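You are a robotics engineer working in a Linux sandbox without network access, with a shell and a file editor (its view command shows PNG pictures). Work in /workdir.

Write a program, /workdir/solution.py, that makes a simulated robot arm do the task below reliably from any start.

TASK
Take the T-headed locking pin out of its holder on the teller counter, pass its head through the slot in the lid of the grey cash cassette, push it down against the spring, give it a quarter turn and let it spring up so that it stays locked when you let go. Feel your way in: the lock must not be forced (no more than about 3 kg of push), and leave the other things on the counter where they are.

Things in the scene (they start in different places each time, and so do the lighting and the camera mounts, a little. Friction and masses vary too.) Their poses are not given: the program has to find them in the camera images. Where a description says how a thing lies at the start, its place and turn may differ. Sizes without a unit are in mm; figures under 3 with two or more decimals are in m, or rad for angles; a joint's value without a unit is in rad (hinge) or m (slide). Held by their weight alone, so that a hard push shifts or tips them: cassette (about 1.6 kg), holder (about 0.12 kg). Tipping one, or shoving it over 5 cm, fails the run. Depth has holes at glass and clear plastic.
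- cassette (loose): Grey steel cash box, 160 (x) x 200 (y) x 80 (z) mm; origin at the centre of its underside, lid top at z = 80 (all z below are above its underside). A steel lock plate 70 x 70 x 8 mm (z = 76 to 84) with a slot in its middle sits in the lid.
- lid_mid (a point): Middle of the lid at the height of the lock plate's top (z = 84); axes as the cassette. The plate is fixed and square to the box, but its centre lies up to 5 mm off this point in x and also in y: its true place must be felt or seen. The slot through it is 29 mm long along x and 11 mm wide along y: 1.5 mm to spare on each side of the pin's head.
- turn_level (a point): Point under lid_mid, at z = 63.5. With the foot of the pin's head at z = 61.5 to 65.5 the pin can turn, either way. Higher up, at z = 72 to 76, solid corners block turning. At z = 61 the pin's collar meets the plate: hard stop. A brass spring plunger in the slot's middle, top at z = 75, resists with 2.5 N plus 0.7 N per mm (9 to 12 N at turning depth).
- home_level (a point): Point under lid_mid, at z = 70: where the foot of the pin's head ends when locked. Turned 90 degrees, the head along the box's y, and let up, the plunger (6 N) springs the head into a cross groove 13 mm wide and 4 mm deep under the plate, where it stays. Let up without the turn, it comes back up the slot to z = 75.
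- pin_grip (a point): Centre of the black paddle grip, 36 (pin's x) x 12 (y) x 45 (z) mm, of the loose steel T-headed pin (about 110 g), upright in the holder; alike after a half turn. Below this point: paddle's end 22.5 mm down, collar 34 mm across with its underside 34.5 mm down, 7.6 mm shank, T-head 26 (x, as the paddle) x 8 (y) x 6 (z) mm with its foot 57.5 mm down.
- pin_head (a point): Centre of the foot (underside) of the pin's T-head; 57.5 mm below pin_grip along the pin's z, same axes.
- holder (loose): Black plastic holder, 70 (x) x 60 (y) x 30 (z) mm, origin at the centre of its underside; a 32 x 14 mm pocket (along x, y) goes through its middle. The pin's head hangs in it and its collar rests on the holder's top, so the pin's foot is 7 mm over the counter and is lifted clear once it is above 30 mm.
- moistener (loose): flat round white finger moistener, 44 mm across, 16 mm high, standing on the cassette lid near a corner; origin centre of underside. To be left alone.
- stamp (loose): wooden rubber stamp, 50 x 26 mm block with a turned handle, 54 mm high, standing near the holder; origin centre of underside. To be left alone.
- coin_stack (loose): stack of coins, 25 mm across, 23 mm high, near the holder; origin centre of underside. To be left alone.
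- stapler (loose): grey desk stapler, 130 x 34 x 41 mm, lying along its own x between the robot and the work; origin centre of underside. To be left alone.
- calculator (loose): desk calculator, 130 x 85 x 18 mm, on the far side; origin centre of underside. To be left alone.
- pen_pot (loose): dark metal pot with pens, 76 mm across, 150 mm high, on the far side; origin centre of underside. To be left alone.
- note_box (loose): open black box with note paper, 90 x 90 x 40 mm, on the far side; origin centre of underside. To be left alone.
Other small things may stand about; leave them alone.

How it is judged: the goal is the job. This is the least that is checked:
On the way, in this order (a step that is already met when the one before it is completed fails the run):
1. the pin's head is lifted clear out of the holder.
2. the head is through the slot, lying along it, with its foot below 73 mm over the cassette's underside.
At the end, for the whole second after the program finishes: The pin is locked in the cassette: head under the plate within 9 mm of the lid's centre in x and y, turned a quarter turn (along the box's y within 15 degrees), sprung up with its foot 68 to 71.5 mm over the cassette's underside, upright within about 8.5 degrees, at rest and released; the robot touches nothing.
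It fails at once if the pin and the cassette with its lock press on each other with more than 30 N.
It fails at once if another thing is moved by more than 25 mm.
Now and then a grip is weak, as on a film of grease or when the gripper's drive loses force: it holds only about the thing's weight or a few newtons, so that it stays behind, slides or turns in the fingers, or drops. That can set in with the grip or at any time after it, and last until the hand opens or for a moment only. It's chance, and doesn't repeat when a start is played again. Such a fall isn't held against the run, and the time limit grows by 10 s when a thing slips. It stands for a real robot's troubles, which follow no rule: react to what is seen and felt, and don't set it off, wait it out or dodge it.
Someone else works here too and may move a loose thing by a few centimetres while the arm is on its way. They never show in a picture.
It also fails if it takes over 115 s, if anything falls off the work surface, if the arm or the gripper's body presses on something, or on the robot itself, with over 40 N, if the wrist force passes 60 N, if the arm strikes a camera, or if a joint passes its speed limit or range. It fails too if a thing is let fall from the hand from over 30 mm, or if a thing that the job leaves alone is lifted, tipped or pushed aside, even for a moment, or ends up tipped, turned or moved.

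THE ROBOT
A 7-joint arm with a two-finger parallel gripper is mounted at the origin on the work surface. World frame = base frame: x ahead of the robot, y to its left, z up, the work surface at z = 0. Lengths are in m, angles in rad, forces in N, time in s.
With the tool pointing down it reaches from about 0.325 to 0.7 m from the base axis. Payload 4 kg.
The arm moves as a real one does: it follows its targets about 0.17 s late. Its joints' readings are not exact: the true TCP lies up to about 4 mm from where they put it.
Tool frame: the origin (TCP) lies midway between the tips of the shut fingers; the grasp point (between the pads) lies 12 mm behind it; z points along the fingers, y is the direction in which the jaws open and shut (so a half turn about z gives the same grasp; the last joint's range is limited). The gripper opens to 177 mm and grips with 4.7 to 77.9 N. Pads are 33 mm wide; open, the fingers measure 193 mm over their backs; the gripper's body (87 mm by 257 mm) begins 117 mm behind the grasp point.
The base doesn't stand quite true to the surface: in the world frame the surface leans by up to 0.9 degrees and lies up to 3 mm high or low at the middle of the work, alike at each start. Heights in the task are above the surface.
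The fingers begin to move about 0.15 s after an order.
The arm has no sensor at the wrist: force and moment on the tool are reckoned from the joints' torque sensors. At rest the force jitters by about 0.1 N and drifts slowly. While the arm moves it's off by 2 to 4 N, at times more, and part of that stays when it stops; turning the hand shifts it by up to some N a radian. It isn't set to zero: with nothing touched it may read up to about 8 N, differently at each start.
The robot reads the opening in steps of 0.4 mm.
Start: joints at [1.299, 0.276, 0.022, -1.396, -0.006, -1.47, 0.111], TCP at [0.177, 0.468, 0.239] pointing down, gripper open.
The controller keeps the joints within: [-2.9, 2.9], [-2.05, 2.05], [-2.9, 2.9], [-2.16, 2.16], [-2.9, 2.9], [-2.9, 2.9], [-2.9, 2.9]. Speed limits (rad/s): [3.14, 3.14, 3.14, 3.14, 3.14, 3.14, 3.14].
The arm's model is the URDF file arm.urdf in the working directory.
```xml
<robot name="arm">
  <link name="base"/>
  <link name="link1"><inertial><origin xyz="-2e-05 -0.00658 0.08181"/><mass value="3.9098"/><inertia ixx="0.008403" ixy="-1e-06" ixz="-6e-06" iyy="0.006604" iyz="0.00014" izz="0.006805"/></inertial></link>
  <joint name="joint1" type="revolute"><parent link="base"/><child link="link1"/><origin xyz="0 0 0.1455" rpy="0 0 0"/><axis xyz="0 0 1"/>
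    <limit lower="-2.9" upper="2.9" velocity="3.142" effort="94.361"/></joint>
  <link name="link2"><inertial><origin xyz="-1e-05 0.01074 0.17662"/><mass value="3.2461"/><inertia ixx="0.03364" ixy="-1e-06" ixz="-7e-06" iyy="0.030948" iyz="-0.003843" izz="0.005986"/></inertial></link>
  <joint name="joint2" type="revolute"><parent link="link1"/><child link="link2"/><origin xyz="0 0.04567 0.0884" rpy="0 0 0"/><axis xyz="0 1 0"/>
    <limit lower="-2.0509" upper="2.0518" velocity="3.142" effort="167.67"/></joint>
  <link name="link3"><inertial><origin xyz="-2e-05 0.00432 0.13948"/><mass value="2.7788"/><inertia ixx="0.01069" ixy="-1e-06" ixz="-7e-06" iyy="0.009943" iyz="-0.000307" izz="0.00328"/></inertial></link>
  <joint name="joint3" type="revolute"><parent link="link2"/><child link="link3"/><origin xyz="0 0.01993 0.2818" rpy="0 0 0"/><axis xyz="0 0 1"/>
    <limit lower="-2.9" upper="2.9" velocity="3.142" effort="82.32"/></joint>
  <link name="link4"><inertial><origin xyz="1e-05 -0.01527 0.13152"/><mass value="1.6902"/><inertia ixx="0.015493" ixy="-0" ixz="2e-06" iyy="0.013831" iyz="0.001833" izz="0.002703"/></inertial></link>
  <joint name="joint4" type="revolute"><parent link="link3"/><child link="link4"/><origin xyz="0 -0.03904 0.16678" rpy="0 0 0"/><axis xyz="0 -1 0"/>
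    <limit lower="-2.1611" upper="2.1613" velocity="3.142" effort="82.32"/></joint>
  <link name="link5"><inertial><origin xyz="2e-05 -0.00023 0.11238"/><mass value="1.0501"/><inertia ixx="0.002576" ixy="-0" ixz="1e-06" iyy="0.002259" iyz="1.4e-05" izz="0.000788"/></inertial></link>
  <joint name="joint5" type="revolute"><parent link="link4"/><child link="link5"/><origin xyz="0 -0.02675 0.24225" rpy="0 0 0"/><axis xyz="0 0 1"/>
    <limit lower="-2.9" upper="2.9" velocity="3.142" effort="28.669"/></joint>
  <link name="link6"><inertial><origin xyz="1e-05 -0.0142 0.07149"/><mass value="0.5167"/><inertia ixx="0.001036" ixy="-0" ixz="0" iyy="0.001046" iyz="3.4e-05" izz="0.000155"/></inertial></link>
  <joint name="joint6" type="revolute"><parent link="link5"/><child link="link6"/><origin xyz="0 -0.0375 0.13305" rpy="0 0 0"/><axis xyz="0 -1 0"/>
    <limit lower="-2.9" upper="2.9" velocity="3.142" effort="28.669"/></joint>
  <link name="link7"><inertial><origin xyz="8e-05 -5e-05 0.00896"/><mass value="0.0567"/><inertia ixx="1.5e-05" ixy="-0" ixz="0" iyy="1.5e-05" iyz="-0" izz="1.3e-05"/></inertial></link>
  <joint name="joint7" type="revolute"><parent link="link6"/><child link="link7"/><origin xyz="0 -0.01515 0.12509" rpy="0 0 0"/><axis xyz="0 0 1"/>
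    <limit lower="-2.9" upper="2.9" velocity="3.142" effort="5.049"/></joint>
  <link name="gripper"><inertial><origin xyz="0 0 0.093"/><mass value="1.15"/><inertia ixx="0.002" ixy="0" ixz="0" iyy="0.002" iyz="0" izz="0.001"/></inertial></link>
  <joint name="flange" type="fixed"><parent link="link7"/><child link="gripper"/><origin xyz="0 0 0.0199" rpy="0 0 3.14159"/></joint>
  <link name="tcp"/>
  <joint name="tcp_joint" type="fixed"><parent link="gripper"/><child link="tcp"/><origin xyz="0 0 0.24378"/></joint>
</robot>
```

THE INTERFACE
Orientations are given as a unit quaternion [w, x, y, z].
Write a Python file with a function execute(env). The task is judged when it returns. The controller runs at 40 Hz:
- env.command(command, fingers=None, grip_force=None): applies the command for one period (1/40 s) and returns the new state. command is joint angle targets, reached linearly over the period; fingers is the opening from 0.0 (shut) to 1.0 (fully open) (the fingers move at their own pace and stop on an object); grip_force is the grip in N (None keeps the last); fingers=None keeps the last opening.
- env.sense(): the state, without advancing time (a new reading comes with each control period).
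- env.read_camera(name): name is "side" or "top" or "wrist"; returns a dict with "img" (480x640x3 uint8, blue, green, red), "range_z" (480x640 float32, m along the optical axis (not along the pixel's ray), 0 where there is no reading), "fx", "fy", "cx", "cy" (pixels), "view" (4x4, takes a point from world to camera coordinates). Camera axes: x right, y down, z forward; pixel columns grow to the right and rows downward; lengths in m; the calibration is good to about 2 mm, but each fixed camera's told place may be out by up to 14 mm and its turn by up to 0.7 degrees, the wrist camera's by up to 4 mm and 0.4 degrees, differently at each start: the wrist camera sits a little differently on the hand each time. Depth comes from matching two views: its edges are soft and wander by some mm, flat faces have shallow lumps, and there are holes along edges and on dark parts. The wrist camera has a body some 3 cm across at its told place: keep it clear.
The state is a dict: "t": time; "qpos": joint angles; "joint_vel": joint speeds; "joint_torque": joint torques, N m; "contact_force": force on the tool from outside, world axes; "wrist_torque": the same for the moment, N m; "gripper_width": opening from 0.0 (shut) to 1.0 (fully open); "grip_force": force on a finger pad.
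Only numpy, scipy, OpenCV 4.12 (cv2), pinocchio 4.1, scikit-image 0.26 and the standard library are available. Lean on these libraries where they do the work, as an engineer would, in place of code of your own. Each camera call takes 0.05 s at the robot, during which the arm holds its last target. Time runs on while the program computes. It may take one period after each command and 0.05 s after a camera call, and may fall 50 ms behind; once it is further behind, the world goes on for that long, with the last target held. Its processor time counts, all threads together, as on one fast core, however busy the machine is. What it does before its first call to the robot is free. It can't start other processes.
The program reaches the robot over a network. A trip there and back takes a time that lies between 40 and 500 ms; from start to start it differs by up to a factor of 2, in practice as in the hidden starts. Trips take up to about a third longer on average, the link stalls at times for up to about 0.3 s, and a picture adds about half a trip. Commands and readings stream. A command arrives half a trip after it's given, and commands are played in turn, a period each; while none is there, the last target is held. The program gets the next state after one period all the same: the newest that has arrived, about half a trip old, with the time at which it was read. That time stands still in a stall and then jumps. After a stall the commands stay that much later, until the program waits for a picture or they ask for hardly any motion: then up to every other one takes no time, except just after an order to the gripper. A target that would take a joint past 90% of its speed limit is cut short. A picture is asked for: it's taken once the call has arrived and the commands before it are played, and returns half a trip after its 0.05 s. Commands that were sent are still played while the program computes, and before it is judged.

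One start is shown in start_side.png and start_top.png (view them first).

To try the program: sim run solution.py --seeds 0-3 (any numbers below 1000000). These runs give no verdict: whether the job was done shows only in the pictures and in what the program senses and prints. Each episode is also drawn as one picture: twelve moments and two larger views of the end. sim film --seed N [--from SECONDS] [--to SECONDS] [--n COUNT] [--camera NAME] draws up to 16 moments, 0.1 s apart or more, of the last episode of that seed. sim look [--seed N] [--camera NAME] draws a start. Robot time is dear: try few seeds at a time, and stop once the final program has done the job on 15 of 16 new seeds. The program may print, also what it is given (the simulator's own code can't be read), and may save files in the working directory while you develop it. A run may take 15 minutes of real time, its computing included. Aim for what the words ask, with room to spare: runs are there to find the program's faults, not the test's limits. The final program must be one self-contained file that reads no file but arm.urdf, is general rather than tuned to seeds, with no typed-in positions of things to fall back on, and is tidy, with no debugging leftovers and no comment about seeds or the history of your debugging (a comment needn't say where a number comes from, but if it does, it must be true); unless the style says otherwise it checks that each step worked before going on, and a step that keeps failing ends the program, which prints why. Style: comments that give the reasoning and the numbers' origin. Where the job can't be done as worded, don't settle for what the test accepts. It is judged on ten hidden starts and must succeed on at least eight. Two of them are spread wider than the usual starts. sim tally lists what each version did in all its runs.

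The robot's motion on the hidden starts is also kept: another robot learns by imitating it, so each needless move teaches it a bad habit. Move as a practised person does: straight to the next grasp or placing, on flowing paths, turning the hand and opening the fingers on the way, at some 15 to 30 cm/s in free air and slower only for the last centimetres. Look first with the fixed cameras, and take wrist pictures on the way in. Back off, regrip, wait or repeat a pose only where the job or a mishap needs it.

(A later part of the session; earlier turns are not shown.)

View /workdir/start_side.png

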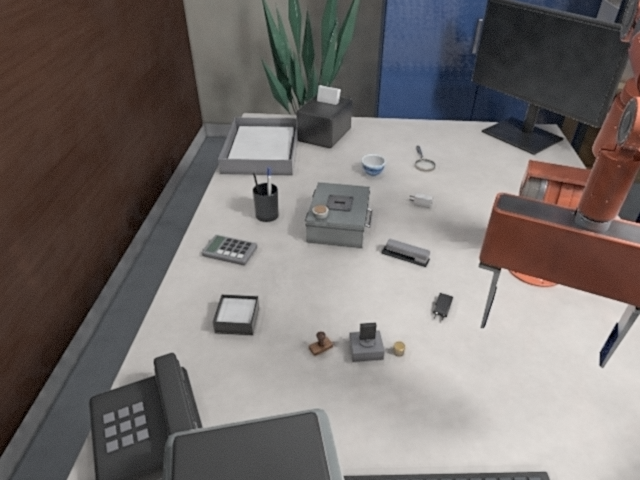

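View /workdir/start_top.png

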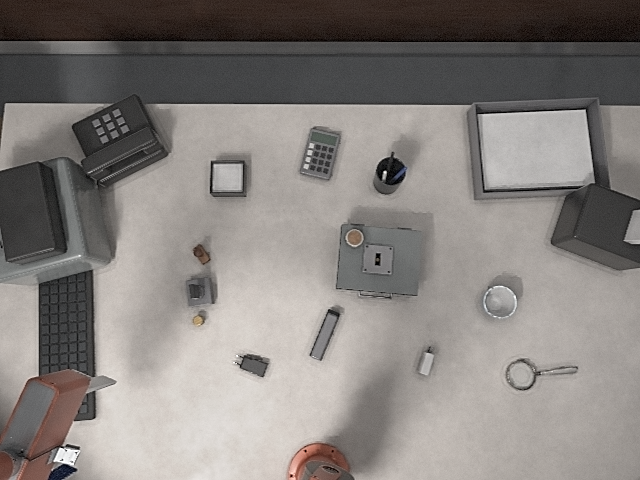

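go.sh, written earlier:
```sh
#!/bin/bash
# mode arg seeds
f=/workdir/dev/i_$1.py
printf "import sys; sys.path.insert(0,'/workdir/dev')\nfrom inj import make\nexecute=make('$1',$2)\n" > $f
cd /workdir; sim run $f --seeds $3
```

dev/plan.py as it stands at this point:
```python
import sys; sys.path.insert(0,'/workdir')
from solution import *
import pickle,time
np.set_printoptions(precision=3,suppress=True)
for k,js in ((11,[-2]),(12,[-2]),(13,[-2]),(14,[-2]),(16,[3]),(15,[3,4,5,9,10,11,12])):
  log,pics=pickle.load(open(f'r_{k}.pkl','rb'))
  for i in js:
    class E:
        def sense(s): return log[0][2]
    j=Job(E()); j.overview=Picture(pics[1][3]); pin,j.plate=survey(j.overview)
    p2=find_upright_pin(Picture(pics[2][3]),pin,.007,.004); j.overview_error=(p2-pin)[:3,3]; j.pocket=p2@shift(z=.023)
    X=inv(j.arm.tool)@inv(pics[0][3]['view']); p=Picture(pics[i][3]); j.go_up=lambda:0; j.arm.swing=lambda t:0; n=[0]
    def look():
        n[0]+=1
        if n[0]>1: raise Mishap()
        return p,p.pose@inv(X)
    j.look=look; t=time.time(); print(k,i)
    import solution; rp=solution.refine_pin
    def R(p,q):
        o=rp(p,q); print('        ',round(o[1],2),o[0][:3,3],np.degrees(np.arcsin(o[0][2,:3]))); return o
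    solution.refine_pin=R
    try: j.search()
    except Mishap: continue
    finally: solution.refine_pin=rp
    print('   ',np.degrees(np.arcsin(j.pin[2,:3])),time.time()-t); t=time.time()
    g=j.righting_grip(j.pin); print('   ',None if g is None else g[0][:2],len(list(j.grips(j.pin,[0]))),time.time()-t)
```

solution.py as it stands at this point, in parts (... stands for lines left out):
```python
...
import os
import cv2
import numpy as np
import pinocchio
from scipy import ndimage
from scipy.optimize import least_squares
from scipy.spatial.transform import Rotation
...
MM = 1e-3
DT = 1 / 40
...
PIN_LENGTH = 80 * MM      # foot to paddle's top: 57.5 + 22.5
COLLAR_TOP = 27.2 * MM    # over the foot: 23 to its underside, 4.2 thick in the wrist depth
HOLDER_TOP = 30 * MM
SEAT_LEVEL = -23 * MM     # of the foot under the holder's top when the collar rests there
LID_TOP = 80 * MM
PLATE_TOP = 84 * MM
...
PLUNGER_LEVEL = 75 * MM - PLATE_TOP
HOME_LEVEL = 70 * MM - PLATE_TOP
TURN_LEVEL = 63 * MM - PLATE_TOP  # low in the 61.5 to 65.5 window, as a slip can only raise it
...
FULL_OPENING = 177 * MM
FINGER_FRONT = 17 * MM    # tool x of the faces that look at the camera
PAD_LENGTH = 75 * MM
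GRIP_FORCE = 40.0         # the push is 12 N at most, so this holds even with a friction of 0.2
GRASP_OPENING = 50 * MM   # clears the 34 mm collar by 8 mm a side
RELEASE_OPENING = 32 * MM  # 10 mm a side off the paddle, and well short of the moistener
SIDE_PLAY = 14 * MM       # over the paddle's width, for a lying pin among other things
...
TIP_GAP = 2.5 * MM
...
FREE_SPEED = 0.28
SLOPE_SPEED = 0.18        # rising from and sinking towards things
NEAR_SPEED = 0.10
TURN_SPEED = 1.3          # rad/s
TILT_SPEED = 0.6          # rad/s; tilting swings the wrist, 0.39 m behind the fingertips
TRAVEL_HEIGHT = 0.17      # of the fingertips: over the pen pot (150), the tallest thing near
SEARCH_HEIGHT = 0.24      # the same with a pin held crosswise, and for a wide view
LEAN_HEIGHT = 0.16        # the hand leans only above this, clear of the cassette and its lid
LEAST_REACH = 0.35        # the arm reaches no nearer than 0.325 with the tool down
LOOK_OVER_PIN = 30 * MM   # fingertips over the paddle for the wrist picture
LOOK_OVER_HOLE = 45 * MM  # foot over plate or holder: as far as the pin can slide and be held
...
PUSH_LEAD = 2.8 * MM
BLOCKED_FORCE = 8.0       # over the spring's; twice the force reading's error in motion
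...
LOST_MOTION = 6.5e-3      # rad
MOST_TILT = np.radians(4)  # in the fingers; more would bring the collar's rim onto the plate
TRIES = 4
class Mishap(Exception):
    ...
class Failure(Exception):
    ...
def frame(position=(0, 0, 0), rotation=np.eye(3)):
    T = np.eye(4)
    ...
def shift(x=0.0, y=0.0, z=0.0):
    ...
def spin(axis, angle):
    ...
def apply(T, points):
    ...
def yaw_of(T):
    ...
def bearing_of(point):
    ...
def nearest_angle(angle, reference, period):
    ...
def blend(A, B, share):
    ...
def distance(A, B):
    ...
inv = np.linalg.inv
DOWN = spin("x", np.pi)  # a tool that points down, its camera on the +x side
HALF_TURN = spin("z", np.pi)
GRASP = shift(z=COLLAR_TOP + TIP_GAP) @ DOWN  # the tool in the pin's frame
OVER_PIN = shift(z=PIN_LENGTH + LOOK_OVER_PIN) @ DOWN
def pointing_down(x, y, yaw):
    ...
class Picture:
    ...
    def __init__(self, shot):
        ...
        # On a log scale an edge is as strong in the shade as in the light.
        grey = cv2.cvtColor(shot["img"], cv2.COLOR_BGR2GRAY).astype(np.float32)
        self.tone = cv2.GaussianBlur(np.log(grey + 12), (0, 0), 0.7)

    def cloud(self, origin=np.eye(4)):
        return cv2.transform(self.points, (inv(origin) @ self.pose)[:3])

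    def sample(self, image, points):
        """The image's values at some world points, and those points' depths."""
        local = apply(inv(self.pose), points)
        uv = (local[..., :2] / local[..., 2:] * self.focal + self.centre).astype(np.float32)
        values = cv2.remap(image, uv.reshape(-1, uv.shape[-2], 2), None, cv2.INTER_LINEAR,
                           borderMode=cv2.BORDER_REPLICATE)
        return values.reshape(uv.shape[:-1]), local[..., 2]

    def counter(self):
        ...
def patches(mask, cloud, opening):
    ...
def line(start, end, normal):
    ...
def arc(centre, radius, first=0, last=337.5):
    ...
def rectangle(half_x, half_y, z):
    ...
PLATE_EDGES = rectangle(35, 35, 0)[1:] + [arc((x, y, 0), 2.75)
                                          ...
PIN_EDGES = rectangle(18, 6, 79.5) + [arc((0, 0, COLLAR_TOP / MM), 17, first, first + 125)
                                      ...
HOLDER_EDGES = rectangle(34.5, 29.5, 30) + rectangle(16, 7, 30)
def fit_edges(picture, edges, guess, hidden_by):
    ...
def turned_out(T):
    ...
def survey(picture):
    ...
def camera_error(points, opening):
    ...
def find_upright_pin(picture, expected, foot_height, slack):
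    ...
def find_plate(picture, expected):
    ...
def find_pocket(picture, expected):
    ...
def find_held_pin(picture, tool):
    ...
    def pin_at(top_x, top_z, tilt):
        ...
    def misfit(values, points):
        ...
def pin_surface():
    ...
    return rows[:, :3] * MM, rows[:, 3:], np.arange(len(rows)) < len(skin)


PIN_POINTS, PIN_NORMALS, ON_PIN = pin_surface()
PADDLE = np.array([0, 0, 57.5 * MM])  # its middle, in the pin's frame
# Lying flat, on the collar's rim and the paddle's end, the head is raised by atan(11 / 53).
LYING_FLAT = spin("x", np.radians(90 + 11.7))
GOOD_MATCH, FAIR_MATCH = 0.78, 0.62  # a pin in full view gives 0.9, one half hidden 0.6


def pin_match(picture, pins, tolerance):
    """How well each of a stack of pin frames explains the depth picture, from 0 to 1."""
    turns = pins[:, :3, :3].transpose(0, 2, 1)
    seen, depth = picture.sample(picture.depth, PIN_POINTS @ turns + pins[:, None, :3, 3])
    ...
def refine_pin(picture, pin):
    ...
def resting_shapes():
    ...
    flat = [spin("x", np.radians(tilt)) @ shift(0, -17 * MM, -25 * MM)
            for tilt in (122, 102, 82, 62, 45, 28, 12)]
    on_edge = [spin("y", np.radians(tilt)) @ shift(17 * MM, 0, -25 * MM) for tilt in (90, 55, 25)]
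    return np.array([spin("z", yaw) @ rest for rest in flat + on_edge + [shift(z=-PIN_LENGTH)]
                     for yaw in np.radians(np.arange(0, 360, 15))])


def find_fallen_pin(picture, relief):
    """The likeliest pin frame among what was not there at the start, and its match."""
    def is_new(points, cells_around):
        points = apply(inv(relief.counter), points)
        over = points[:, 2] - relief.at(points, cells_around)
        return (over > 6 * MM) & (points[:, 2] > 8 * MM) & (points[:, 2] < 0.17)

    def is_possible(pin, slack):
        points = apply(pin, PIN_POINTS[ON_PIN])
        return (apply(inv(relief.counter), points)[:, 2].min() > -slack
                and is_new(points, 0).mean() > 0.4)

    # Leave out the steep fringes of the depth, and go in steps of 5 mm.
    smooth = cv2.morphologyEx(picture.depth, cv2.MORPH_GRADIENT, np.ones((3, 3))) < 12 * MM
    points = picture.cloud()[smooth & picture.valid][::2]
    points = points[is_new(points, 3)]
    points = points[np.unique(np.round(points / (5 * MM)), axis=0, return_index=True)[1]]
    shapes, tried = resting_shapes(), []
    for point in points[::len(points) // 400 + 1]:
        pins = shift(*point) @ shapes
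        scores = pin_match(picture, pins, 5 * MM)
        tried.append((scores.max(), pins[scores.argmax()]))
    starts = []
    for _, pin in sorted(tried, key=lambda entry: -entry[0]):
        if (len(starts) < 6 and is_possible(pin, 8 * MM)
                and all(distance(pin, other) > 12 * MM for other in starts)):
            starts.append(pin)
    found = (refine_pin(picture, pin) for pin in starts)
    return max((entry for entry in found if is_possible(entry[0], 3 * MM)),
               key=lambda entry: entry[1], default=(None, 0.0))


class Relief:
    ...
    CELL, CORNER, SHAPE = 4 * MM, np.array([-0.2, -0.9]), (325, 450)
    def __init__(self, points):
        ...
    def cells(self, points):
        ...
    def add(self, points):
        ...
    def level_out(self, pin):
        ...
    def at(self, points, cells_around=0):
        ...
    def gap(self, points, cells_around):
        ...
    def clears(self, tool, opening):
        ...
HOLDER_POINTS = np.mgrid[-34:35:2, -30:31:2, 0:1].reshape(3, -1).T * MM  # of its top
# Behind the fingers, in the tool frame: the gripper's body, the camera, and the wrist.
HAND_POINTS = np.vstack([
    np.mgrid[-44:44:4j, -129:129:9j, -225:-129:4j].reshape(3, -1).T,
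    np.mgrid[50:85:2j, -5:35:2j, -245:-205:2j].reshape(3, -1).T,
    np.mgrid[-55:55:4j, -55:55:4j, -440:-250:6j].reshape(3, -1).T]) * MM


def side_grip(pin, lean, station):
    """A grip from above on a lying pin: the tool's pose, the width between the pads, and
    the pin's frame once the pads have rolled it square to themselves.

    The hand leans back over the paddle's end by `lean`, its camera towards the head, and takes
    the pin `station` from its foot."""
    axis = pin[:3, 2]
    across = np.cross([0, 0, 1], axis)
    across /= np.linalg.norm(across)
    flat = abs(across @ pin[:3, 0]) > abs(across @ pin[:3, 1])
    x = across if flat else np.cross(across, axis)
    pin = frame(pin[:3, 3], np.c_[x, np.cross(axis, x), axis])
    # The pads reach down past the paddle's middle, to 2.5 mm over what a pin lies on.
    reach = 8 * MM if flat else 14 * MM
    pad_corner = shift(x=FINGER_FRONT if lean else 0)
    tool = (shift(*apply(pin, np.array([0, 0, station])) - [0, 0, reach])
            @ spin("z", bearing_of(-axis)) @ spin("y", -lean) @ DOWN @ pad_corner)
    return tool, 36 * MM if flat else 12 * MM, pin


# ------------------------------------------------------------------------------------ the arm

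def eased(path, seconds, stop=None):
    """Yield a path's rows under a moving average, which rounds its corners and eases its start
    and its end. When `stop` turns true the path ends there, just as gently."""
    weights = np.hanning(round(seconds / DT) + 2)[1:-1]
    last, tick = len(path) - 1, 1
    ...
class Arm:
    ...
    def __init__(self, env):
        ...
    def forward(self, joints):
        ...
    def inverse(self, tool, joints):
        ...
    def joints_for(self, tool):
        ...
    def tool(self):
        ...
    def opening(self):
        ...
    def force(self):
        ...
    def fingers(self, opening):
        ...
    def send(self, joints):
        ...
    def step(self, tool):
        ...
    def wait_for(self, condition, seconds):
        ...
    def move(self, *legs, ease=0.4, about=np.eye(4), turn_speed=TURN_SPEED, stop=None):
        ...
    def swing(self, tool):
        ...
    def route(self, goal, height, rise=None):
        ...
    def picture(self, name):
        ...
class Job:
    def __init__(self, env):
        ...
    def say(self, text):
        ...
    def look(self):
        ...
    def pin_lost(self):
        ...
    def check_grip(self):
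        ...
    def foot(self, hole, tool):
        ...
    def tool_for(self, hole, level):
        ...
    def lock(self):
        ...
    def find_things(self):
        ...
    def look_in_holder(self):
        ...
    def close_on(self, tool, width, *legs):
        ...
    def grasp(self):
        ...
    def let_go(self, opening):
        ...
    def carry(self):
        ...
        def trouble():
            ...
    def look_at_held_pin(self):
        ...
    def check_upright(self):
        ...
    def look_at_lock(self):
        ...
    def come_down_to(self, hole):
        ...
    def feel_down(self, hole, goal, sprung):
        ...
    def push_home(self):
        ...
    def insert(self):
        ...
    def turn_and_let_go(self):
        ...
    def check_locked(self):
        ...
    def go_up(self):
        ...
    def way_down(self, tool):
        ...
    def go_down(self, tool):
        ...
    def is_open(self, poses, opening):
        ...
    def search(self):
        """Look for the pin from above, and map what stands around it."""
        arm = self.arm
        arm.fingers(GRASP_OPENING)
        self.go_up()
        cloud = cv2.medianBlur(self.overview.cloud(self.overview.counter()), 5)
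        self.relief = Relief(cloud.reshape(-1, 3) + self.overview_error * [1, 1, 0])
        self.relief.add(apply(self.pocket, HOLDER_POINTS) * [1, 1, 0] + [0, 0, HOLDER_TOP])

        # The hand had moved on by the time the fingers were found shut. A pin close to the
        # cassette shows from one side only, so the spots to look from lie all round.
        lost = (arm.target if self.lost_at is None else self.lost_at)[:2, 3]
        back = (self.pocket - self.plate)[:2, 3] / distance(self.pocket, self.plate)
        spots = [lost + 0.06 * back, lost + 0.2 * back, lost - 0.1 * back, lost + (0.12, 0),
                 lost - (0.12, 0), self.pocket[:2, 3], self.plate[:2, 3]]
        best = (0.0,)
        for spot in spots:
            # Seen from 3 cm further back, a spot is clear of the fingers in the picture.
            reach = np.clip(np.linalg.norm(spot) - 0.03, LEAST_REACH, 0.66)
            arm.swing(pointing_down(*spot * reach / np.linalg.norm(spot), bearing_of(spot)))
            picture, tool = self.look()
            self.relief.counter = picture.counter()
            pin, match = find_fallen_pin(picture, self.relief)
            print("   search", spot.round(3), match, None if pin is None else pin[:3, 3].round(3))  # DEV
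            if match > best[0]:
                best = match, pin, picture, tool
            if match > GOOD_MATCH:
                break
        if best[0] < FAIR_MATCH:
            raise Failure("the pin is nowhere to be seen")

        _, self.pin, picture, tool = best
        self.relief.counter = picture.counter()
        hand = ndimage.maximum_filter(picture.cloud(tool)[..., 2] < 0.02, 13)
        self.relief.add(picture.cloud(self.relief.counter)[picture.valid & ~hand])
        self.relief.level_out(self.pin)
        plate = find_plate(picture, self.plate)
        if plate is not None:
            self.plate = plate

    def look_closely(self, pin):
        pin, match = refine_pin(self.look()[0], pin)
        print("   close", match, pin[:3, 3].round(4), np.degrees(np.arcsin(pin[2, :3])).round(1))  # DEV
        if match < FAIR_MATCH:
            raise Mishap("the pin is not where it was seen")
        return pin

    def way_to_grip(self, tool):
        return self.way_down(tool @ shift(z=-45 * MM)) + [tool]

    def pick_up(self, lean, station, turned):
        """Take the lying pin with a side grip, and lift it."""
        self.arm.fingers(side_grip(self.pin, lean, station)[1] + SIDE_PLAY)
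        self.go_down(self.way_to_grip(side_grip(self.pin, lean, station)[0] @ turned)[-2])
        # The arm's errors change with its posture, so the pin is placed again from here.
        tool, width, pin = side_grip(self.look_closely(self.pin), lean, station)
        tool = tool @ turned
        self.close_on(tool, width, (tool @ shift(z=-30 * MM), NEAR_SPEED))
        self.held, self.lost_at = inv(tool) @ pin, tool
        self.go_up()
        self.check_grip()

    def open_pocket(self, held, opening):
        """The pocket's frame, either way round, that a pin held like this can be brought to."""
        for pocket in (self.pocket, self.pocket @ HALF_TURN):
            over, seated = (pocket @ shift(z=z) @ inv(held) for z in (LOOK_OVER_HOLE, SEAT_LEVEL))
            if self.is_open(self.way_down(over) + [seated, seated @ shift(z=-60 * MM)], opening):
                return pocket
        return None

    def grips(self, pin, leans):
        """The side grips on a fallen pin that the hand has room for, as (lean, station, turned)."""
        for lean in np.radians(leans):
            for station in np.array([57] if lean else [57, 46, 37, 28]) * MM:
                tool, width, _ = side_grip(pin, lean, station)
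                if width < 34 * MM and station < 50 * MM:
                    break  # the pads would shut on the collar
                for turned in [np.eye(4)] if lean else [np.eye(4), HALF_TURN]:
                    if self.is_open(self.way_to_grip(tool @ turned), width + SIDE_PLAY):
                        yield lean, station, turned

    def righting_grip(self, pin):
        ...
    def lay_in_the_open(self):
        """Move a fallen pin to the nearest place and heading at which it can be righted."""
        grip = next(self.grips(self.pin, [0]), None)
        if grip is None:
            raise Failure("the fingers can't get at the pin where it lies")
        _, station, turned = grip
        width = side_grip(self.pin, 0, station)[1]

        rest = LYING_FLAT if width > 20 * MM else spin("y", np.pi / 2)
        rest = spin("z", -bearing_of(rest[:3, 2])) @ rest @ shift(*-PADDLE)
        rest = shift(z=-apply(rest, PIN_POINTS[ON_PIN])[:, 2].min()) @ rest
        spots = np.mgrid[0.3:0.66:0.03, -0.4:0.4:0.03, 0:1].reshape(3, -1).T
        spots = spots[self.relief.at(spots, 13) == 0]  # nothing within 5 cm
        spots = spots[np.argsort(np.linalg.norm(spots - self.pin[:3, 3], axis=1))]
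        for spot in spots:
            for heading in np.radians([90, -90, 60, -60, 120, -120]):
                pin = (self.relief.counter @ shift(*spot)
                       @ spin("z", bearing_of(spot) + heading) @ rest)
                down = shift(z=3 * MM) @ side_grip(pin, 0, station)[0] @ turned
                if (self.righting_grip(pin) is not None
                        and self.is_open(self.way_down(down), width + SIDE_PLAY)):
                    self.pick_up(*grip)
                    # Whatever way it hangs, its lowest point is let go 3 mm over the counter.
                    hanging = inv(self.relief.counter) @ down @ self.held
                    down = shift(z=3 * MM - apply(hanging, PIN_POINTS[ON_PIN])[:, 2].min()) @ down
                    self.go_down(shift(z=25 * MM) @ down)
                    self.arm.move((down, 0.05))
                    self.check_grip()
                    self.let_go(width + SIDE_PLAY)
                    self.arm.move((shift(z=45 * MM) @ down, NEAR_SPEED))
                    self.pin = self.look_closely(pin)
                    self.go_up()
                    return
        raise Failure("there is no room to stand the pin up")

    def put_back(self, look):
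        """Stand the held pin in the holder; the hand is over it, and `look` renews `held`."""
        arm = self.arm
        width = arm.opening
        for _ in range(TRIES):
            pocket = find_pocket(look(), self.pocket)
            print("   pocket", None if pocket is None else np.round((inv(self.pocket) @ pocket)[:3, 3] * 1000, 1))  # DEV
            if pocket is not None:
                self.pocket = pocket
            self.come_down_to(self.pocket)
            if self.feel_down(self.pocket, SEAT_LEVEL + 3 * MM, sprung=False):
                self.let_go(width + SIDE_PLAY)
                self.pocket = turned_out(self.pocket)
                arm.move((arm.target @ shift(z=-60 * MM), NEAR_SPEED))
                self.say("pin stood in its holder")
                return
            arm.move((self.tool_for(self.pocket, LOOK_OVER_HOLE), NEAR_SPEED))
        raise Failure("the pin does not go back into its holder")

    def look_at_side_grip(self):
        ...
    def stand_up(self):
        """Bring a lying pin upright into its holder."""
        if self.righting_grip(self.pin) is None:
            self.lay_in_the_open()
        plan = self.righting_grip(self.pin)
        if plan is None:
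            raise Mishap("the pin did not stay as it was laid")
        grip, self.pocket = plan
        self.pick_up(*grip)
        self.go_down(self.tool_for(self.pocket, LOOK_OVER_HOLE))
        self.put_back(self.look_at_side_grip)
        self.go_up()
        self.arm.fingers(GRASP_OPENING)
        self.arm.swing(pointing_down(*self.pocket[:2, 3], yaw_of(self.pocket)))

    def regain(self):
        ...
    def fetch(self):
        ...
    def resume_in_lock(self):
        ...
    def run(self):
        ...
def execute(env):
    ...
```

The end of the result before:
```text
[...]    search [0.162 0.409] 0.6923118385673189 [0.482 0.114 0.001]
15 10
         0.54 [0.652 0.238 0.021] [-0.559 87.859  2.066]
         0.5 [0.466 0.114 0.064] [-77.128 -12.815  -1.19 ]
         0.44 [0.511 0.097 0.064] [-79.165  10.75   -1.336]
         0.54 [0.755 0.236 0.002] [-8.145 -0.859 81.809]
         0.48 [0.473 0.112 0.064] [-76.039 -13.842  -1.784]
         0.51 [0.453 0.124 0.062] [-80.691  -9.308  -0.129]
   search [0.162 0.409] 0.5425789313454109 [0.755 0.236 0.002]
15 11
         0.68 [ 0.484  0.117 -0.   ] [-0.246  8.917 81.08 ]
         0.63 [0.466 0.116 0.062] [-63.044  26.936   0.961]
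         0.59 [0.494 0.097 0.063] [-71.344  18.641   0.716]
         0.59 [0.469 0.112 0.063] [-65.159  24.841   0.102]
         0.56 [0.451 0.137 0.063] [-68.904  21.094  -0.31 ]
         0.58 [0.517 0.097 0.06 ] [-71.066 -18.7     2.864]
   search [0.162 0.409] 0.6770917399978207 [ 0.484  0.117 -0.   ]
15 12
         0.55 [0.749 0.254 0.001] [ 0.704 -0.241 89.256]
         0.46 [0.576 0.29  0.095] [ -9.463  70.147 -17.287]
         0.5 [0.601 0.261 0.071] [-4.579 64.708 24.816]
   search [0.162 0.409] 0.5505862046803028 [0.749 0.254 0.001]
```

```bash
cd /workdir; python3 - <<'E'
s=open('solution.py').read()
a=s.index("def side_grip"); b=s.index("# ------------------------------------------------------------------------------------ the arm")
s=s[:a]+'''class SideGrip(NamedTuple):
    """A grip from above on a fallen pin."""
    station: float       # how far from its foot the pin is taken
    lean: float = 0.0    # of the hand, back over the paddle's end
    ahead: float = 0.0   # shift towards the head, to keep off a wall that the paddle leans on
    turned: bool = False  # the camera is on the head's side, unless the hand is turned round

    def on(self, pin):
        """The tool's pose, the width between the pads, and the pin's frame in the tool frame
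        once the pads have rolled it square to themselves."""
        x, y, axis = pin[:3, :3].T
        flat = abs(x[2]) < max(abs(y[2]), 0.2)  # the jaws shut across the paddle's 36 mm
        across = (x if flat else y) * [1, 1, 0] if axis[2] > 0.8 else np.cross([0, 0, 1], axis)
        across /= np.linalg.norm(across)
        axis = axis - (axis @ across) * across
        axis /= np.linalg.norm(axis)
        x = across if flat else np.cross(across, axis)
        pin = frame(pin[:3, 3], np.c_[x, np.cross(axis, x), axis])
        heading = nearest_angle(bearing_of(across) + np.pi / 2, bearing_of(-axis), np.pi)
        # The pads reach down past the paddle's middle, to 2.5 mm over what a pin lies on. Of a
        # leaning hand it is the pads' rear corner that goes there.
        lowest = apply(pin, np.array([0, 0, self.station])) - [0, 0, 8 * MM if flat else 14 * MM]
        tool = (shift(*lowest) @ spin("z", heading) @ shift(x=self.ahead) @ spin("y", -self.lean)
                @ DOWN @ shift(x=FINGER_FRONT if self.lean else 0) @ spin("z", np.pi * self.turned))
        return tool, 36 * MM if flat else 12 * MM, inv(tool) @ pin


'''+s[b:]
s=s.replace("import os\n","import os\nfrom itertools import product\nfrom typing import NamedTuple\n")
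a=s.index("    def pick_up"); b=s.index("    def open_pocket")
s=s[:a]+'''    def pick_up(self, grip):
        """Take the fallen pin with a side grip, and lift it."""
        tool, width, _ = grip.on(self.pin)
        self.arm.fingers(width + SIDE_PLAY)
        self.go_down(self.way_to_grip(tool)[-2])
        # The arm's errors change with its posture, so the pin is placed again from here.
        seen, width, held = grip.on(self.look_closely(self.pin))
        if np.abs(seen - tool)[:3, :3].max() > 0.3:
            raise Mishap("the pin does not lie as it seemed to")
        self.close_on(seen, width, (seen @ shift(z=-max(30 * MM, approach(tool) - 15 * MM)), NEAR_SPEED))
        self.held = held
        self.go_up()
        self.check_grip()

'''.replace("seen @ shift(z=-max(30 * MM, approach(tool) - 15 * MM))","seen @ shift(z=-45 * MM)")+s[b:]
s=s.replace("self.way_down(tool @ shift(z=-45 * MM)) + [tool]","self.way_down(tool @ shift(z=-60 * MM)) + [tool]")
a=s.index("    def grips("); b=s.index("    def put_back")
s=s[:a]+'''    def grips(self, pin, leaning):
        """The side grips on a fallen pin that the hand has room for, the best first."""
        if leaning:
            grips = [SideGrip(PADDLE[2], lean) for lean in np.radians([50, 57, 64, 42])]
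        else:
            grips = [SideGrip(station * MM, 0, ahead * MM, turned) for ahead, station, turned
                     in product((0, 7, 14), (57, 46, 37), (False, True))]
        for grip in grips:
            tool, width, _ = grip.on(pin)
            # Across the paddle's thin way the pads must stay off the collar.
            if width > 34 * MM or grip.station - grip.ahead > 50 * MM:
                if self.is_open(self.way_to_grip(tool), width + SIDE_PLAY):
                    yield grip

    def righting_grip(self, pin):
        """A grip by which a fallen pin can be stood in the holder, with the pocket's frame.

        A lying pin has to come up by 100 degrees. The hand can't lie flat near the counter, so
        it leans by about half of that to pick the pin up, and by the rest the other way to set
        it down. A pin propped up against something needs no lean to be picked up."""
        for grip in self.grips(pin, leaning=pin[2, 2] < 0.5):
            _, width, held = grip.on(pin)
            pocket = self.open_pocket(held, width + SIDE_PLAY)
            if pocket is not None:
                return grip, pocket
        return None

    def clear_place(self, grip, width):
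        """The nearest frame, lying on the bare counter, from which the pin can be righted."""
        rest = LYING_FLAT if width > 34 * MM else spin("y", np.pi / 2)
        rest = spin("z", -bearing_of(rest[:3, 2])) @ rest @ shift(*-PADDLE)
        rest = shift(z=-apply(rest, PIN_POINTS[ON_PIN])[:, 2].min()) @ rest
        spots = np.mgrid[0.3:0.66:0.03, -0.4:0.4:0.03, 0:1].reshape(3, -1).T
        spots = spots[self.relief.at(spots, 13) == 0]  # nothing within 5 cm
        spots = spots[np.argsort(np.linalg.norm(spots - self.pin[:3, 3], axis=1))]
        # The arm leans its hand best across its own direction.
        for spot, heading in product(spots, np.radians([90, -90, 60, -60, 120, -120])):
            pin = self.relief.counter @ shift(*spot) @ spin("z", bearing_of(spot) + heading) @ rest
            if (self.righting_grip(pin) is not None
                    and self.is_open(self.way_down(grip.on(pin)[0]), width + SIDE_PLAY)):
                return pin
        raise Failure("there is no room to stand the pin up")

    def lay_in_the_open(self):
        """Move a fallen pin to where the hand has room to lean over it."""
        grip = next(self.grips(self.pin, leaning=False), None)
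        if grip is None:
            raise Failure("the fingers can't get at the pin where it lies")
        width = grip.on(self.pin)[1]
        place = self.clear_place(grip, width)
        self.pick_up(grip)
        # Whatever way it hangs, its lowest point is let go 3 mm over the counter.
        down = grip.on(place)[0]
        hanging = apply(inv(self.relief.counter) @ down @ self.held, PIN_POINTS[ON_PIN])
        down = shift(z=3 * MM - hanging[:, 2].min()) @ down
        self.go_down(shift(z=25 * MM) @ down)
        self.arm.move((down, 0.05))
        self.check_grip()
        self.let_go(width + SIDE_PLAY)
        self.lost_at = down
        self.arm.move((shift(z=60 * MM) @ down, NEAR_SPEED))
        self.pin = self.look_closely(place)
        self.go_up()

'''+s[b:]
s=s.replace("self.pick_up(*grip)","self.pick_up(grip)")
s=s.replace("GOOD_MATCH, FAIR_MATCH = 0.78, 0.62  # a pin in full view gives 0.9, one half hidden 0.6","# A pin in full view matches by 0.8 to 0.95, one against a wall by 0.7, other things by up to 0.63.\nGOOD_MATCH, FAIR_MATCH = 0.75, 0.65")
s=s.replace("        if match < FAIR_MATCH:\n            raise Mishap(\"the pin is not where","        if match < 0.5:  # lower than in the search: there is nothing to mistake for it here\n            raise Mishap(\"the pin is not where")
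open('solution.py','w').write(s)
E
cd dev; sed -i 's/j.grips(j.pin,\[0\])/j.grips(j.pin,False)/; s/g\[0\]\[:2\]/g[0]/' plan.py; sed -i 's/^    try: j.search()/    solution.GOOD_MATCH=.66\n&/' plan.py;  OMP_NUM_THREADS=1 python3 plan.py | grep -v '^        '; cd ..; dev/go.sh drop 0.6 11
```

```text
11 -2
   search [0.163 0.527] 0.8075908033451507 [0.561 0.076 0.025]
    [ -1.611  78.374 -11.511] 1.257066249847412
    None 16 0.07491087913513184
12 -2
   search [0.18  0.528] 0.9351503437881931 [ 0.464 -0.335  0.111]
    [  3.582  70.62  -19.02 ] 1.1389682292938232
    None 6 0.03358793258666992
13 -2
   search [0.173 0.408] 0.9005037835881381 [0.645 0.135 0.019]
    [ -0.228  79.594 -10.404] 1.0329246520996094
    None 16 0.07806611061096191
14 -2
   search [0.162 0.409] 0.8759858951046205 [0.391 0.083 0.022]
    [ -0.936  79.145 -10.814] 1.3456072807312012
    SideGrip(station=np.float64(0.0575), lean=np.float64(0.7330382858376184), ahead=0.0, turned=False) 18 0.11798429489135742
16 3
   search [0.18  0.528] 0.802612046497545 [ 0.525 -0.099  0.027]
    [ -1.335  78.988 -10.929] 1.1398999691009521
    None 18 0.09453439712524414
15 3
   search [0.162 0.409] 0.6818412263296416 [0.483 0.114 0.   ]
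    [-0.478 11.607 78.383] 0.7127537727355957
    None 0 0.00945138931274414
15 4
   search [0.162 0.409] 0.6989666698394768 [0.482 0.114 0.   ]
    [ 0.854 11.837 78.131] 0.728642463684082
    None 0 0.009237051010131836
15 5
   search [0.162 0.409] 0.6245301175123098 [0.459 0.12  0.062]
15 9
   search [0.162 0.409] 0.6923118385673189 [0.482 0.114 0.001]
    [ 0.553 12.292 77.695] 0.6858558654785156
    None 0 0.009037017822265625
15 10
   search [0.162 0.409] 0.5425789313454109 [0.755 0.236 0.002]
15 11
   search [0.162 0.409] 0.6770917399978207 [ 0.484  0.117 -0.   ]
    [-0.246  8.917 81.08 ] 0.9712398052215576
    None 0 0.008932352066040039
15 12
   search [0.162 0.409] 0.5505862046803028 [0.749 0.254 0.001]
seed 11: ran (27.97 s, 4.6 s of it while the program computed)
  peaks (forces smoothed over 0.04 s; joint_speed as a share of its limit): {'wrist_N': 3.26, 'joint_speed': 0.41}
  printed:
       cam [-2.87  1.52  2.15]
       pin off [16.5 14.5  3.4] 3.5 [ 0.398 -0.24   0.01 ]
      7.3 s  pin gripped
       INJECT drop 9.2
     10.2 s  the pin slipped out of the fingers
       search [0.475 0.109] 0.6699899506810988 [0.484 0.115 0.002]
       search [ 0.444 -0.028] 0.6378277743357893 [0.486 0.116 0.002]
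       search [0.51  0.265] 0.5526054808138415 [0.5   0.099 0.066]
       search [0.608 0.167] 0.6234309355130343 [0.49  0.113 0.003]
       search [0.368 0.167] 0.6954888911785548 [0.485 0.116 0.002]
       search [ 0.398 -0.24 ] 0.7618263741017827 [ 0.444 -0.462  0.04 ]
     25.5 s  the pin has fallen over
     25.5 s  giving up: the fingers can't get at the pin where it lies
    saved 17
seed 11 drawn, picture: /workdir/pics/film_19_11.png
1 run
```

```bash
cd /workdir/dev; sed -i 's/^for k,js in .*/for k,js in ((17,[3,7]),):/' plan.py; cat >> plan.py <<'E'
    T=j.pin@shift(z=.057); g=np.mgrid[-40:41:4,-52:20:4,0:1].reshape(3,-1).T*MM; F=shift(*T[:3,3])@spin('z',np.radians(-27))
    np.set_printoptions(linewidth=200); print((j.relief.at(apply(F,g))*1000).astype(int).reshape(21,-1))
    print((inv(F)@SideGrip(.046,0,.014).on(j.pin)[0]))
E
OMP_NUM_THREADS=1 python3 plan.py | grep -v '^        '
```

```text
17 3
   search [0.162 0.409] 0.6710968138481392 [0.482 0.112 0.   ]
    [ 0.185 13.506 76.493] 0.837378740310669
    None 2 0.05182480812072754
[[ 0  0  0  0  0  0  0  0  0  0  0  0  0  0  0 81 81 81]
 [ 0  0  0  0  0  0  0  0  0  0  0  0  0  0  0 28 81 81]
 [ 0  0  0  0  0  0  0  0  0  0  0  0  0  0  0 78 81 82]
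 [ 0  0  0  0  0  0  0  0  0  0  0  0 12  9 59 59 81 82]
 [ 0  0  0  0  0  0  0  0  0  0  0  0  0  0  0  0  0 80]
 [ 0  0  0  0  0  0  0  0  0  0  0  0  0  0  0  0  0  0]
 [ 0  0  0  0  0  0  0  0  0  0  0  0  0  0  0  0  0 81]
 [ 0  0  0  0  0  0  0  0  0  0  0  0  0  0  0  0  0  0]
 [ 0  0  0  0  0  0  0  0  0  0  0  0  0  0  0  0  0 81]
 [ 0  0  0  0  0  0  0  0  0  0  0  0  0  0  0  0  0 81]
 [ 0  0  0  0  0  0  0  0  0  0  0  0  0  0  0  0  0  0]
 [ 0  0  0  0  0  0  0  0  0  0  0  0  0  0  0  0  0 81]
 [ 0  0  0  0  0  0  0  0  0  0  0  0  0  0  0  0  0  0]
 [ 0  0  0  0  0  0  0  0  0  0  0  0  0  0  0  0  0 82]
 [ 0  0  0  0  0  0  0  0  0  0  0  0  0  0  0  0  0  0]
 [ 0  0  0  0  0  0  0  0  0  0  0  0  0  0  0  0  0 81]
 [ 0  0  0  0  0  0  0  0  0  0  0  0  0  0  0  0  0 81]
 [ 0  0  0  0  0  0  0  0  0  0  0  0  0  0  0 79 81 81]
 [ 0  0  0  0  0  0  0  0  0  0  0  0  0  0  0 81 81 81]
 [ 0  0  0  0  0  0  0  0  0  0  0  0  0  0  0 65 80 81]
 [ 0  0  0  0  0  0  0  0  0  0  0  0  0  0  0 65 62 78]]
[[-0.032 -0.999 -0.    -0.001]
 [-0.999  0.032  0.    -0.017]
 [ 0.     0.    -1.    -0.019]
 [ 0.     0.     0.     1.   ]]
17 7
   search [0.162 0.409] 0.6935821295710484 [0.481 0.115 0.   ]
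    [ 1.215 10.908 79.023] 0.8729860782623291
    None 0 0.01065683364868164
[[ 0  0  0  0  0  0  0  0  0  0  0  0  0  0  6 69 82 82]
 [ 0  0  0  0  0  0  0  0  0  0  0  0  0  0  0 35 81 81]
 [ 0  0  0  0  0  0  0  0  0  0  0  0  0  0  8 70 80 82]
 [ 0  0  0  0  0  0  0  0  0  0  0  0  0  0  8 25 80 81]
 [ 0  0  0  0  0  0  0  0  0  0  0  0  0  0  0  0  0 81]
 [ 0  0  0  0  0  0  0  0  0  0  0  0  0  0  0  0  0  0]
 [ 0  0  0  0  0  0  0  0  0  0  0  0  0  0  0  0  0 81]
 [ 0  0  0  0  0  0  0  0  0  0  0  0  0  0  0  0  0  0]
 [ 0  0  0  0  0  0  0  0  0  0  0  0  0  0  0  0  0  0]
 [ 0  0  0  0  0  0  0  0  0  0  0  0  0  0  0  0  0 81]
 [ 0  0  0  0  0  0  0  0  0  0  0  0  0  0  0  0  0  0]
 [ 0  0  0  0  0  0  0  0  0  0  0  0  0  0  0  0  0 81]
 [ 0  0  0  0  0  0  0  0  0  0  0  0  0  0  0  0  0  0]
 [ 0  0  0  0  0  0  0  0  0  0  0  0  0  0  0  0  0 81]
 [ 0  0  0  0  0  0  0  0  0  0  0  0  0  0  0  0  0  0]
 [ 0  0  0  0  0  0  0  0  0  0  0  0  0  0  0  0  0 81]
 [ 0  0  0  0  0  0  0  0  0  0  0 23  0 59  0 78 78  0]
 [ 0  0  0  0  0  0  0  0  0  0 20 32 32 34  0 50 81 81]
 [ 0  0  0  0  0  0  0  0  0  0  0 13 33 34  0 66 82 82]
 [ 0  0  0  0  0  0  0  0  0  0  0 12  0  0 15 23 79 82]
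 [ 0  0  0  0  0  0  0  0  0  0  0  0 10 11 11 66 74 78]]
[[-0.001 -1.    -0.    -0.001]
 [-1.     0.001  0.    -0.016]
 [ 0.     0.    -1.    -0.019]
 [ 0.     0.     0.     1.   ]]
```

```bash
cd /workdir; python3 - <<'E'
s=open('solution.py').read()
s=s.replace('''    def sample(self, image, points):''','''    def sound(self):
        """The pixels with a reading that is not part of an edge's fringe, which hangs in the air."""
        step = cv2.morphologyEx(self.depth, cv2.MORPH_GRADIENT, np.ones((3, 3)))
        return self.valid & (step < 12 * MM)

    def sample(self, image, points):''')
s=s.replace('''    # Leave out the steep fringes of the depth, and go in steps of 5 mm.
    smooth = cv2.morphologyEx(picture.depth, cv2.MORPH_GRADIENT, np.ones((3, 3))) < 12 * MM
    points = picture.cloud()[smooth & picture.valid][::2]
    points = points[is_new(points, 3)]
''','''    # Every new point near by, in steps of 5 mm, is tried as the exposed point of each shape.
    points = picture.cloud()[picture.sound()][::2]
    points = points[is_new(points, 3) & (np.linalg.norm(points[:, :2] - near, axis=1) < 0.3)]
''')
s=s.replace("def find_fallen_pin(picture, relief):","def find_fallen_pin(picture, relief, near):").replace("find_fallen_pin(picture, self.relief)","find_fallen_pin(picture, self.relief, lost)")
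s=s.replace("and is_new(points, 0).mean() > 0.4)","and is_new(points, 0).mean() > 0.4 and is_new(points, 2).mean() > 0.25)")
s=s.replace("[picture.valid & ~hand]","[picture.sound() & ~hand]")
s=s.replace('''lost - (0.12, 0), self.pocket[:2, 3], self.plate[:2, 3]]''','''lost - (0.12, 0)]''')
open('solution.py','w').write(s)
E
cd dev;  sed -i 's/^for k,js in .*/for k,js in ((17,[3,4,6,7]),(15,[3,4,9,11])):/; /T=j.pin@/,$d; s/j.look=look;/j.lost_at=shift(.5,.16);j.look=look;/' plan.py; OMP_NUM_THREADS=1 python3 plan.py | grep -v '^        '; cd ..; dev/go.sh drop 0.6 11;  dev/go.sh weak 0 13; dev/go.sh slide 0.5 14; dev/go.sh slot 0.008 15;  dev/go.sh miss 0.006 16
```

```text
17 3
   search [0.489 0.101] 0.6710968138481392 [0.482 0.112 0.   ]
    [ 0.185 13.506 76.493] 0.772803544998169
    SideGrip(station=0.046, lean=0, ahead=0.014, turned=False) 4 0.03984951972961426
17 4
   search [0.489 0.101] 0.6380793435827262 [0.482 0.114 0.   ]
17 6
   search [0.489 0.101] 0.6233899141125493 [0.495 0.097 0.062]
17 7
   search [0.489 0.101] 0.6935821295710484 [0.481 0.115 0.   ]
    [ 1.215 10.908 79.023] 0.7851614952087402
    SideGrip(station=0.046, lean=0, ahead=0.014, turned=False) 4 0.03867173194885254
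15 3
   search [0.489 0.101] 0.6818412263296416 [0.483 0.114 0.   ]
    [-0.478 11.607 78.383] 0.5775594711303711
    None 0 0.009633064270019531
15 4
   search [0.489 0.101] 0.6989666698394768 [0.482 0.114 0.   ]
    [ 0.854 11.837 78.131] 0.7916789054870605
    SideGrip(station=0.046, lean=0, ahead=0.014, turned=False) 4 0.039808034896850586
15 9
   search [0.489 0.101] 0.6923118385673189 [0.482 0.114 0.001]
    [ 0.553 12.292 77.695] 0.5983364582061768
    SideGrip(station=0.046, lean=0, ahead=0.014, turned=False) 4 0.039963483810424805
15 11
   search [0.489 0.101] 0.6770917399978207 [ 0.484  0.117 -0.   ]
    [-0.246  8.917 81.08 ] 1.0429151058197021
    None 0 0.009265661239624023
seed 11: ran (47.05 s, 3.72 s of it while the program computed)
  peaks (forces smoothed over 0.04 s; joint_speed as a share of its limit): {'wrist_N': 20.29, 'joint_speed': 0.42}
  printed:
       cam [-2.87  1.52  2.15]
       pin off [16.5 14.5  3.4] 3.5 [ 0.398 -0.24   0.01 ]
      7.3 s  pin gripped
       INJECT drop 9.2
     10.2 s  the pin slipped out of the fingers
       search [0.475 0.109] 0.6254316196934301 [0.479 0.117 0.002]
       search [ 0.444 -0.028] 0.6374855117324127 [0.48  0.118 0.003]
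       search [0.51  0.265] 0.5513433278676451 [0.502 0.102 0.066]
       search [0.608 0.167] 0.6616466340630328 [0.478 0.116 0.003]
       search [0.368 0.167] 0.6966148801116433 [0.481 0.119 0.002]
     22.1 s  the pin has fallen over
       close 0.6685342574226216 [0.4798 0.1181 0.003 ] [ 0.6 10.5 79.5]
       side 0.5794487565055508 [  2.5 -12.    0.5] [-9.7  0.2  4. ]
       pocket [ 0.2 -1.   0.1]
       side 0.5904540572507657 [ 2.3  1.4 -0.2] [ 0.8 -0.1  5.7]
       pocket None
       side 0.5743098323422766 [ 3.8  0.1 -0.4] [ 0.7 -1.6  2.3]
       pocket None
       side 0.5876103375476716 [ 1.2 -0.3 -0.2] [-0.6  0.3  2.1]
       pocket None
     45.3 s  giving up: the pin does not go back into its holder
    saved 18
seed 11 drawn, picture: /workdir/pics/film_20_11.png
1 run
seed 13: ran (19.51 s, 0.08 s of it while the program computed)
  peaks (forces smoothed over 0.04 s; joint_speed as a share of its limit): {'wrist_N': 11.68, 'joint_speed': 0.17}
  printed:
       cam [ 0.23  2.73 -1.62]
       pin off [-3.4 -7.7  1.4] -8.8 [0.622 0.241 0.008]
      5.6 s  pin gripped
       INJECT weak 5.8
      6.3 s  the grip has gone weak
       held [ -0.24 -50.49  -0.26] 832
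       pocket [ 1.2 -4.   0.1]
       held [ -0.37 -50.45   0.23] 850
       pocket None
       held [ -0.31 -50.5    0.22] 878
       pocket [3.1 3.1 0. ]
       held [ -0.55 -50.44   0.08] 890
       pocket [-3.3 -3.5 -0.1]
     17.9 s  giving up: the pin does not go back into its holder
    saved 19
seed 13 drawn, picture: /workdir/pics/film_21_13.png
1 run
seed 14: ran (20.0 s, 0.21 s of it while the program computed)
  peaks (forces smoothed over 0.04 s; joint_speed as a share of its limit): {'wrist_N': 16.52, 'joint_speed': 0.41}
  printed:
       cam [-1.25  1.66 -0.75]
       pin off [ 5.6 -7.7  3.3] 3.2 [0.452 0.122 0.01 ]
      6.3 s  pin gripped
       INJECT slide 7.6
       held [-0.62 -7.51 -1.04] 500
       plate off [-6.4  1.5 -1.5] 1.6 [ 0.6138 -0.1206  0.0858]
       held [-0.61 -7.57 -0.99] 469
       foot True [  0.32  -0.23 -20.43] 10.379781306391612
     13.8 s  head through the slot, foot at 63.6 mm
       up [ -0.02   2.77 -18.36] 7.668808910656903
       plate2 [-3.79  1.42  0.08]
     18.4 s  pin let go: foot at 69.5 mm, turned 90 degrees, paddle 3.2 mm off the slot's middle
     18.4 s  locked
    saved 20
seed 14 drawn, picture: /workdir/pics/film_22_14.png
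1 run
seed 15: ran (27.54 s, 0.22 s of it while the program computed)
  peaks (forces smoothed over 0.04 s; joint_speed as a share of its limit): {'wrist_N': 18.04, 'joint_speed': 0.41}
  printed:
       cam [ 1.01 -2.93 -2.75]
       pin off [2.4 1.7 1.8] 10.3 [ 0.61  -0.252  0.009]
      7.7 s  pin gripped
      8.4 s  the grip has gone weak
      9.6 s  the pin slipped out of the fingers
       pin off [-1.9 -0.   0.1] 0.0 [ 0.608 -0.251  0.009]
     12.9 s  pin gripped
       held [ 5.000e-02 -5.019e+01 -2.000e-02] 876
       plate off [-3.   8.5  0.6] 0.0 [0.617  0.3208 0.0864]
       INJECT slot 17.8
       held [ -2.4  -44.09   1.1 ] 768
       foot False [ -0.62   0.09 -22.94] 16.334937701426615
     21.3 s  head through the slot, foot at 61.1 mm
       up [ -0.41  -0.87 -18.8 ] 6.0236790042548165
       plate2 [-1.13 -3.86  0.01]
     26.0 s  pin let go: foot at 69.5 mm, turned 89 degrees, paddle 1.7 mm off the slot's middle
     26.0 s  locked
    saved 21
seed 15 drawn, picture: /workdir/pics/film_23_15.png
1 run
seed 16: ran (22.32 s, 0.31 s of it while the program computed)
  peaks (forces smoothed over 0.04 s; joint_speed as a share of its limit): {'wrist_N': 11.83, 'joint_speed': 0.41}
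  printed:
       cam [-1.65 -0.1  -2.18]
       pin off [12.1  7.9  3.8] -3.3 [0.438 0.309 0.011]
      5.3 s  pin gripped
       held [  0.39 -50.08  -0.21] 824
       plate off [ 1.   4.2 -1.1] -0.2 [ 0.55   -0.1785  0.0867]
       INJECT miss 9.1
       held [ 5.300e-01 -5.012e+01  2.000e-02] 863
       foot False [ 0.58 -0.44 -0.63] 14.102573004799877
     11.2 s  the head is held up; lifting it to look again
       held [  0.22 -50.07  -0.27] 665
       plate off [ 0.1 -6.  -0.1] -0.1 [ 0.55   -0.1785  0.0866]
       held [  0.52 -50.1   -0.17] 828
       foot True [ 4.00e-01  1.00e-02 -2.07e+01] 8.817868223137257
     16.5 s  head through the slot, foot at 63.3 mm
       up [  0.57   0.75 -18.85] 6.484716853300023
       plate2 [0.15 0.85 0.1 ]
     20.8 s  pin let go: foot at 69.5 mm, turned 90 degrees, paddle 1.6 mm off the slot's middle
     20.8 s  locked
    saved 22
seed 16 drawn, picture: /workdir/pics/film_24_16.png
1 run
```

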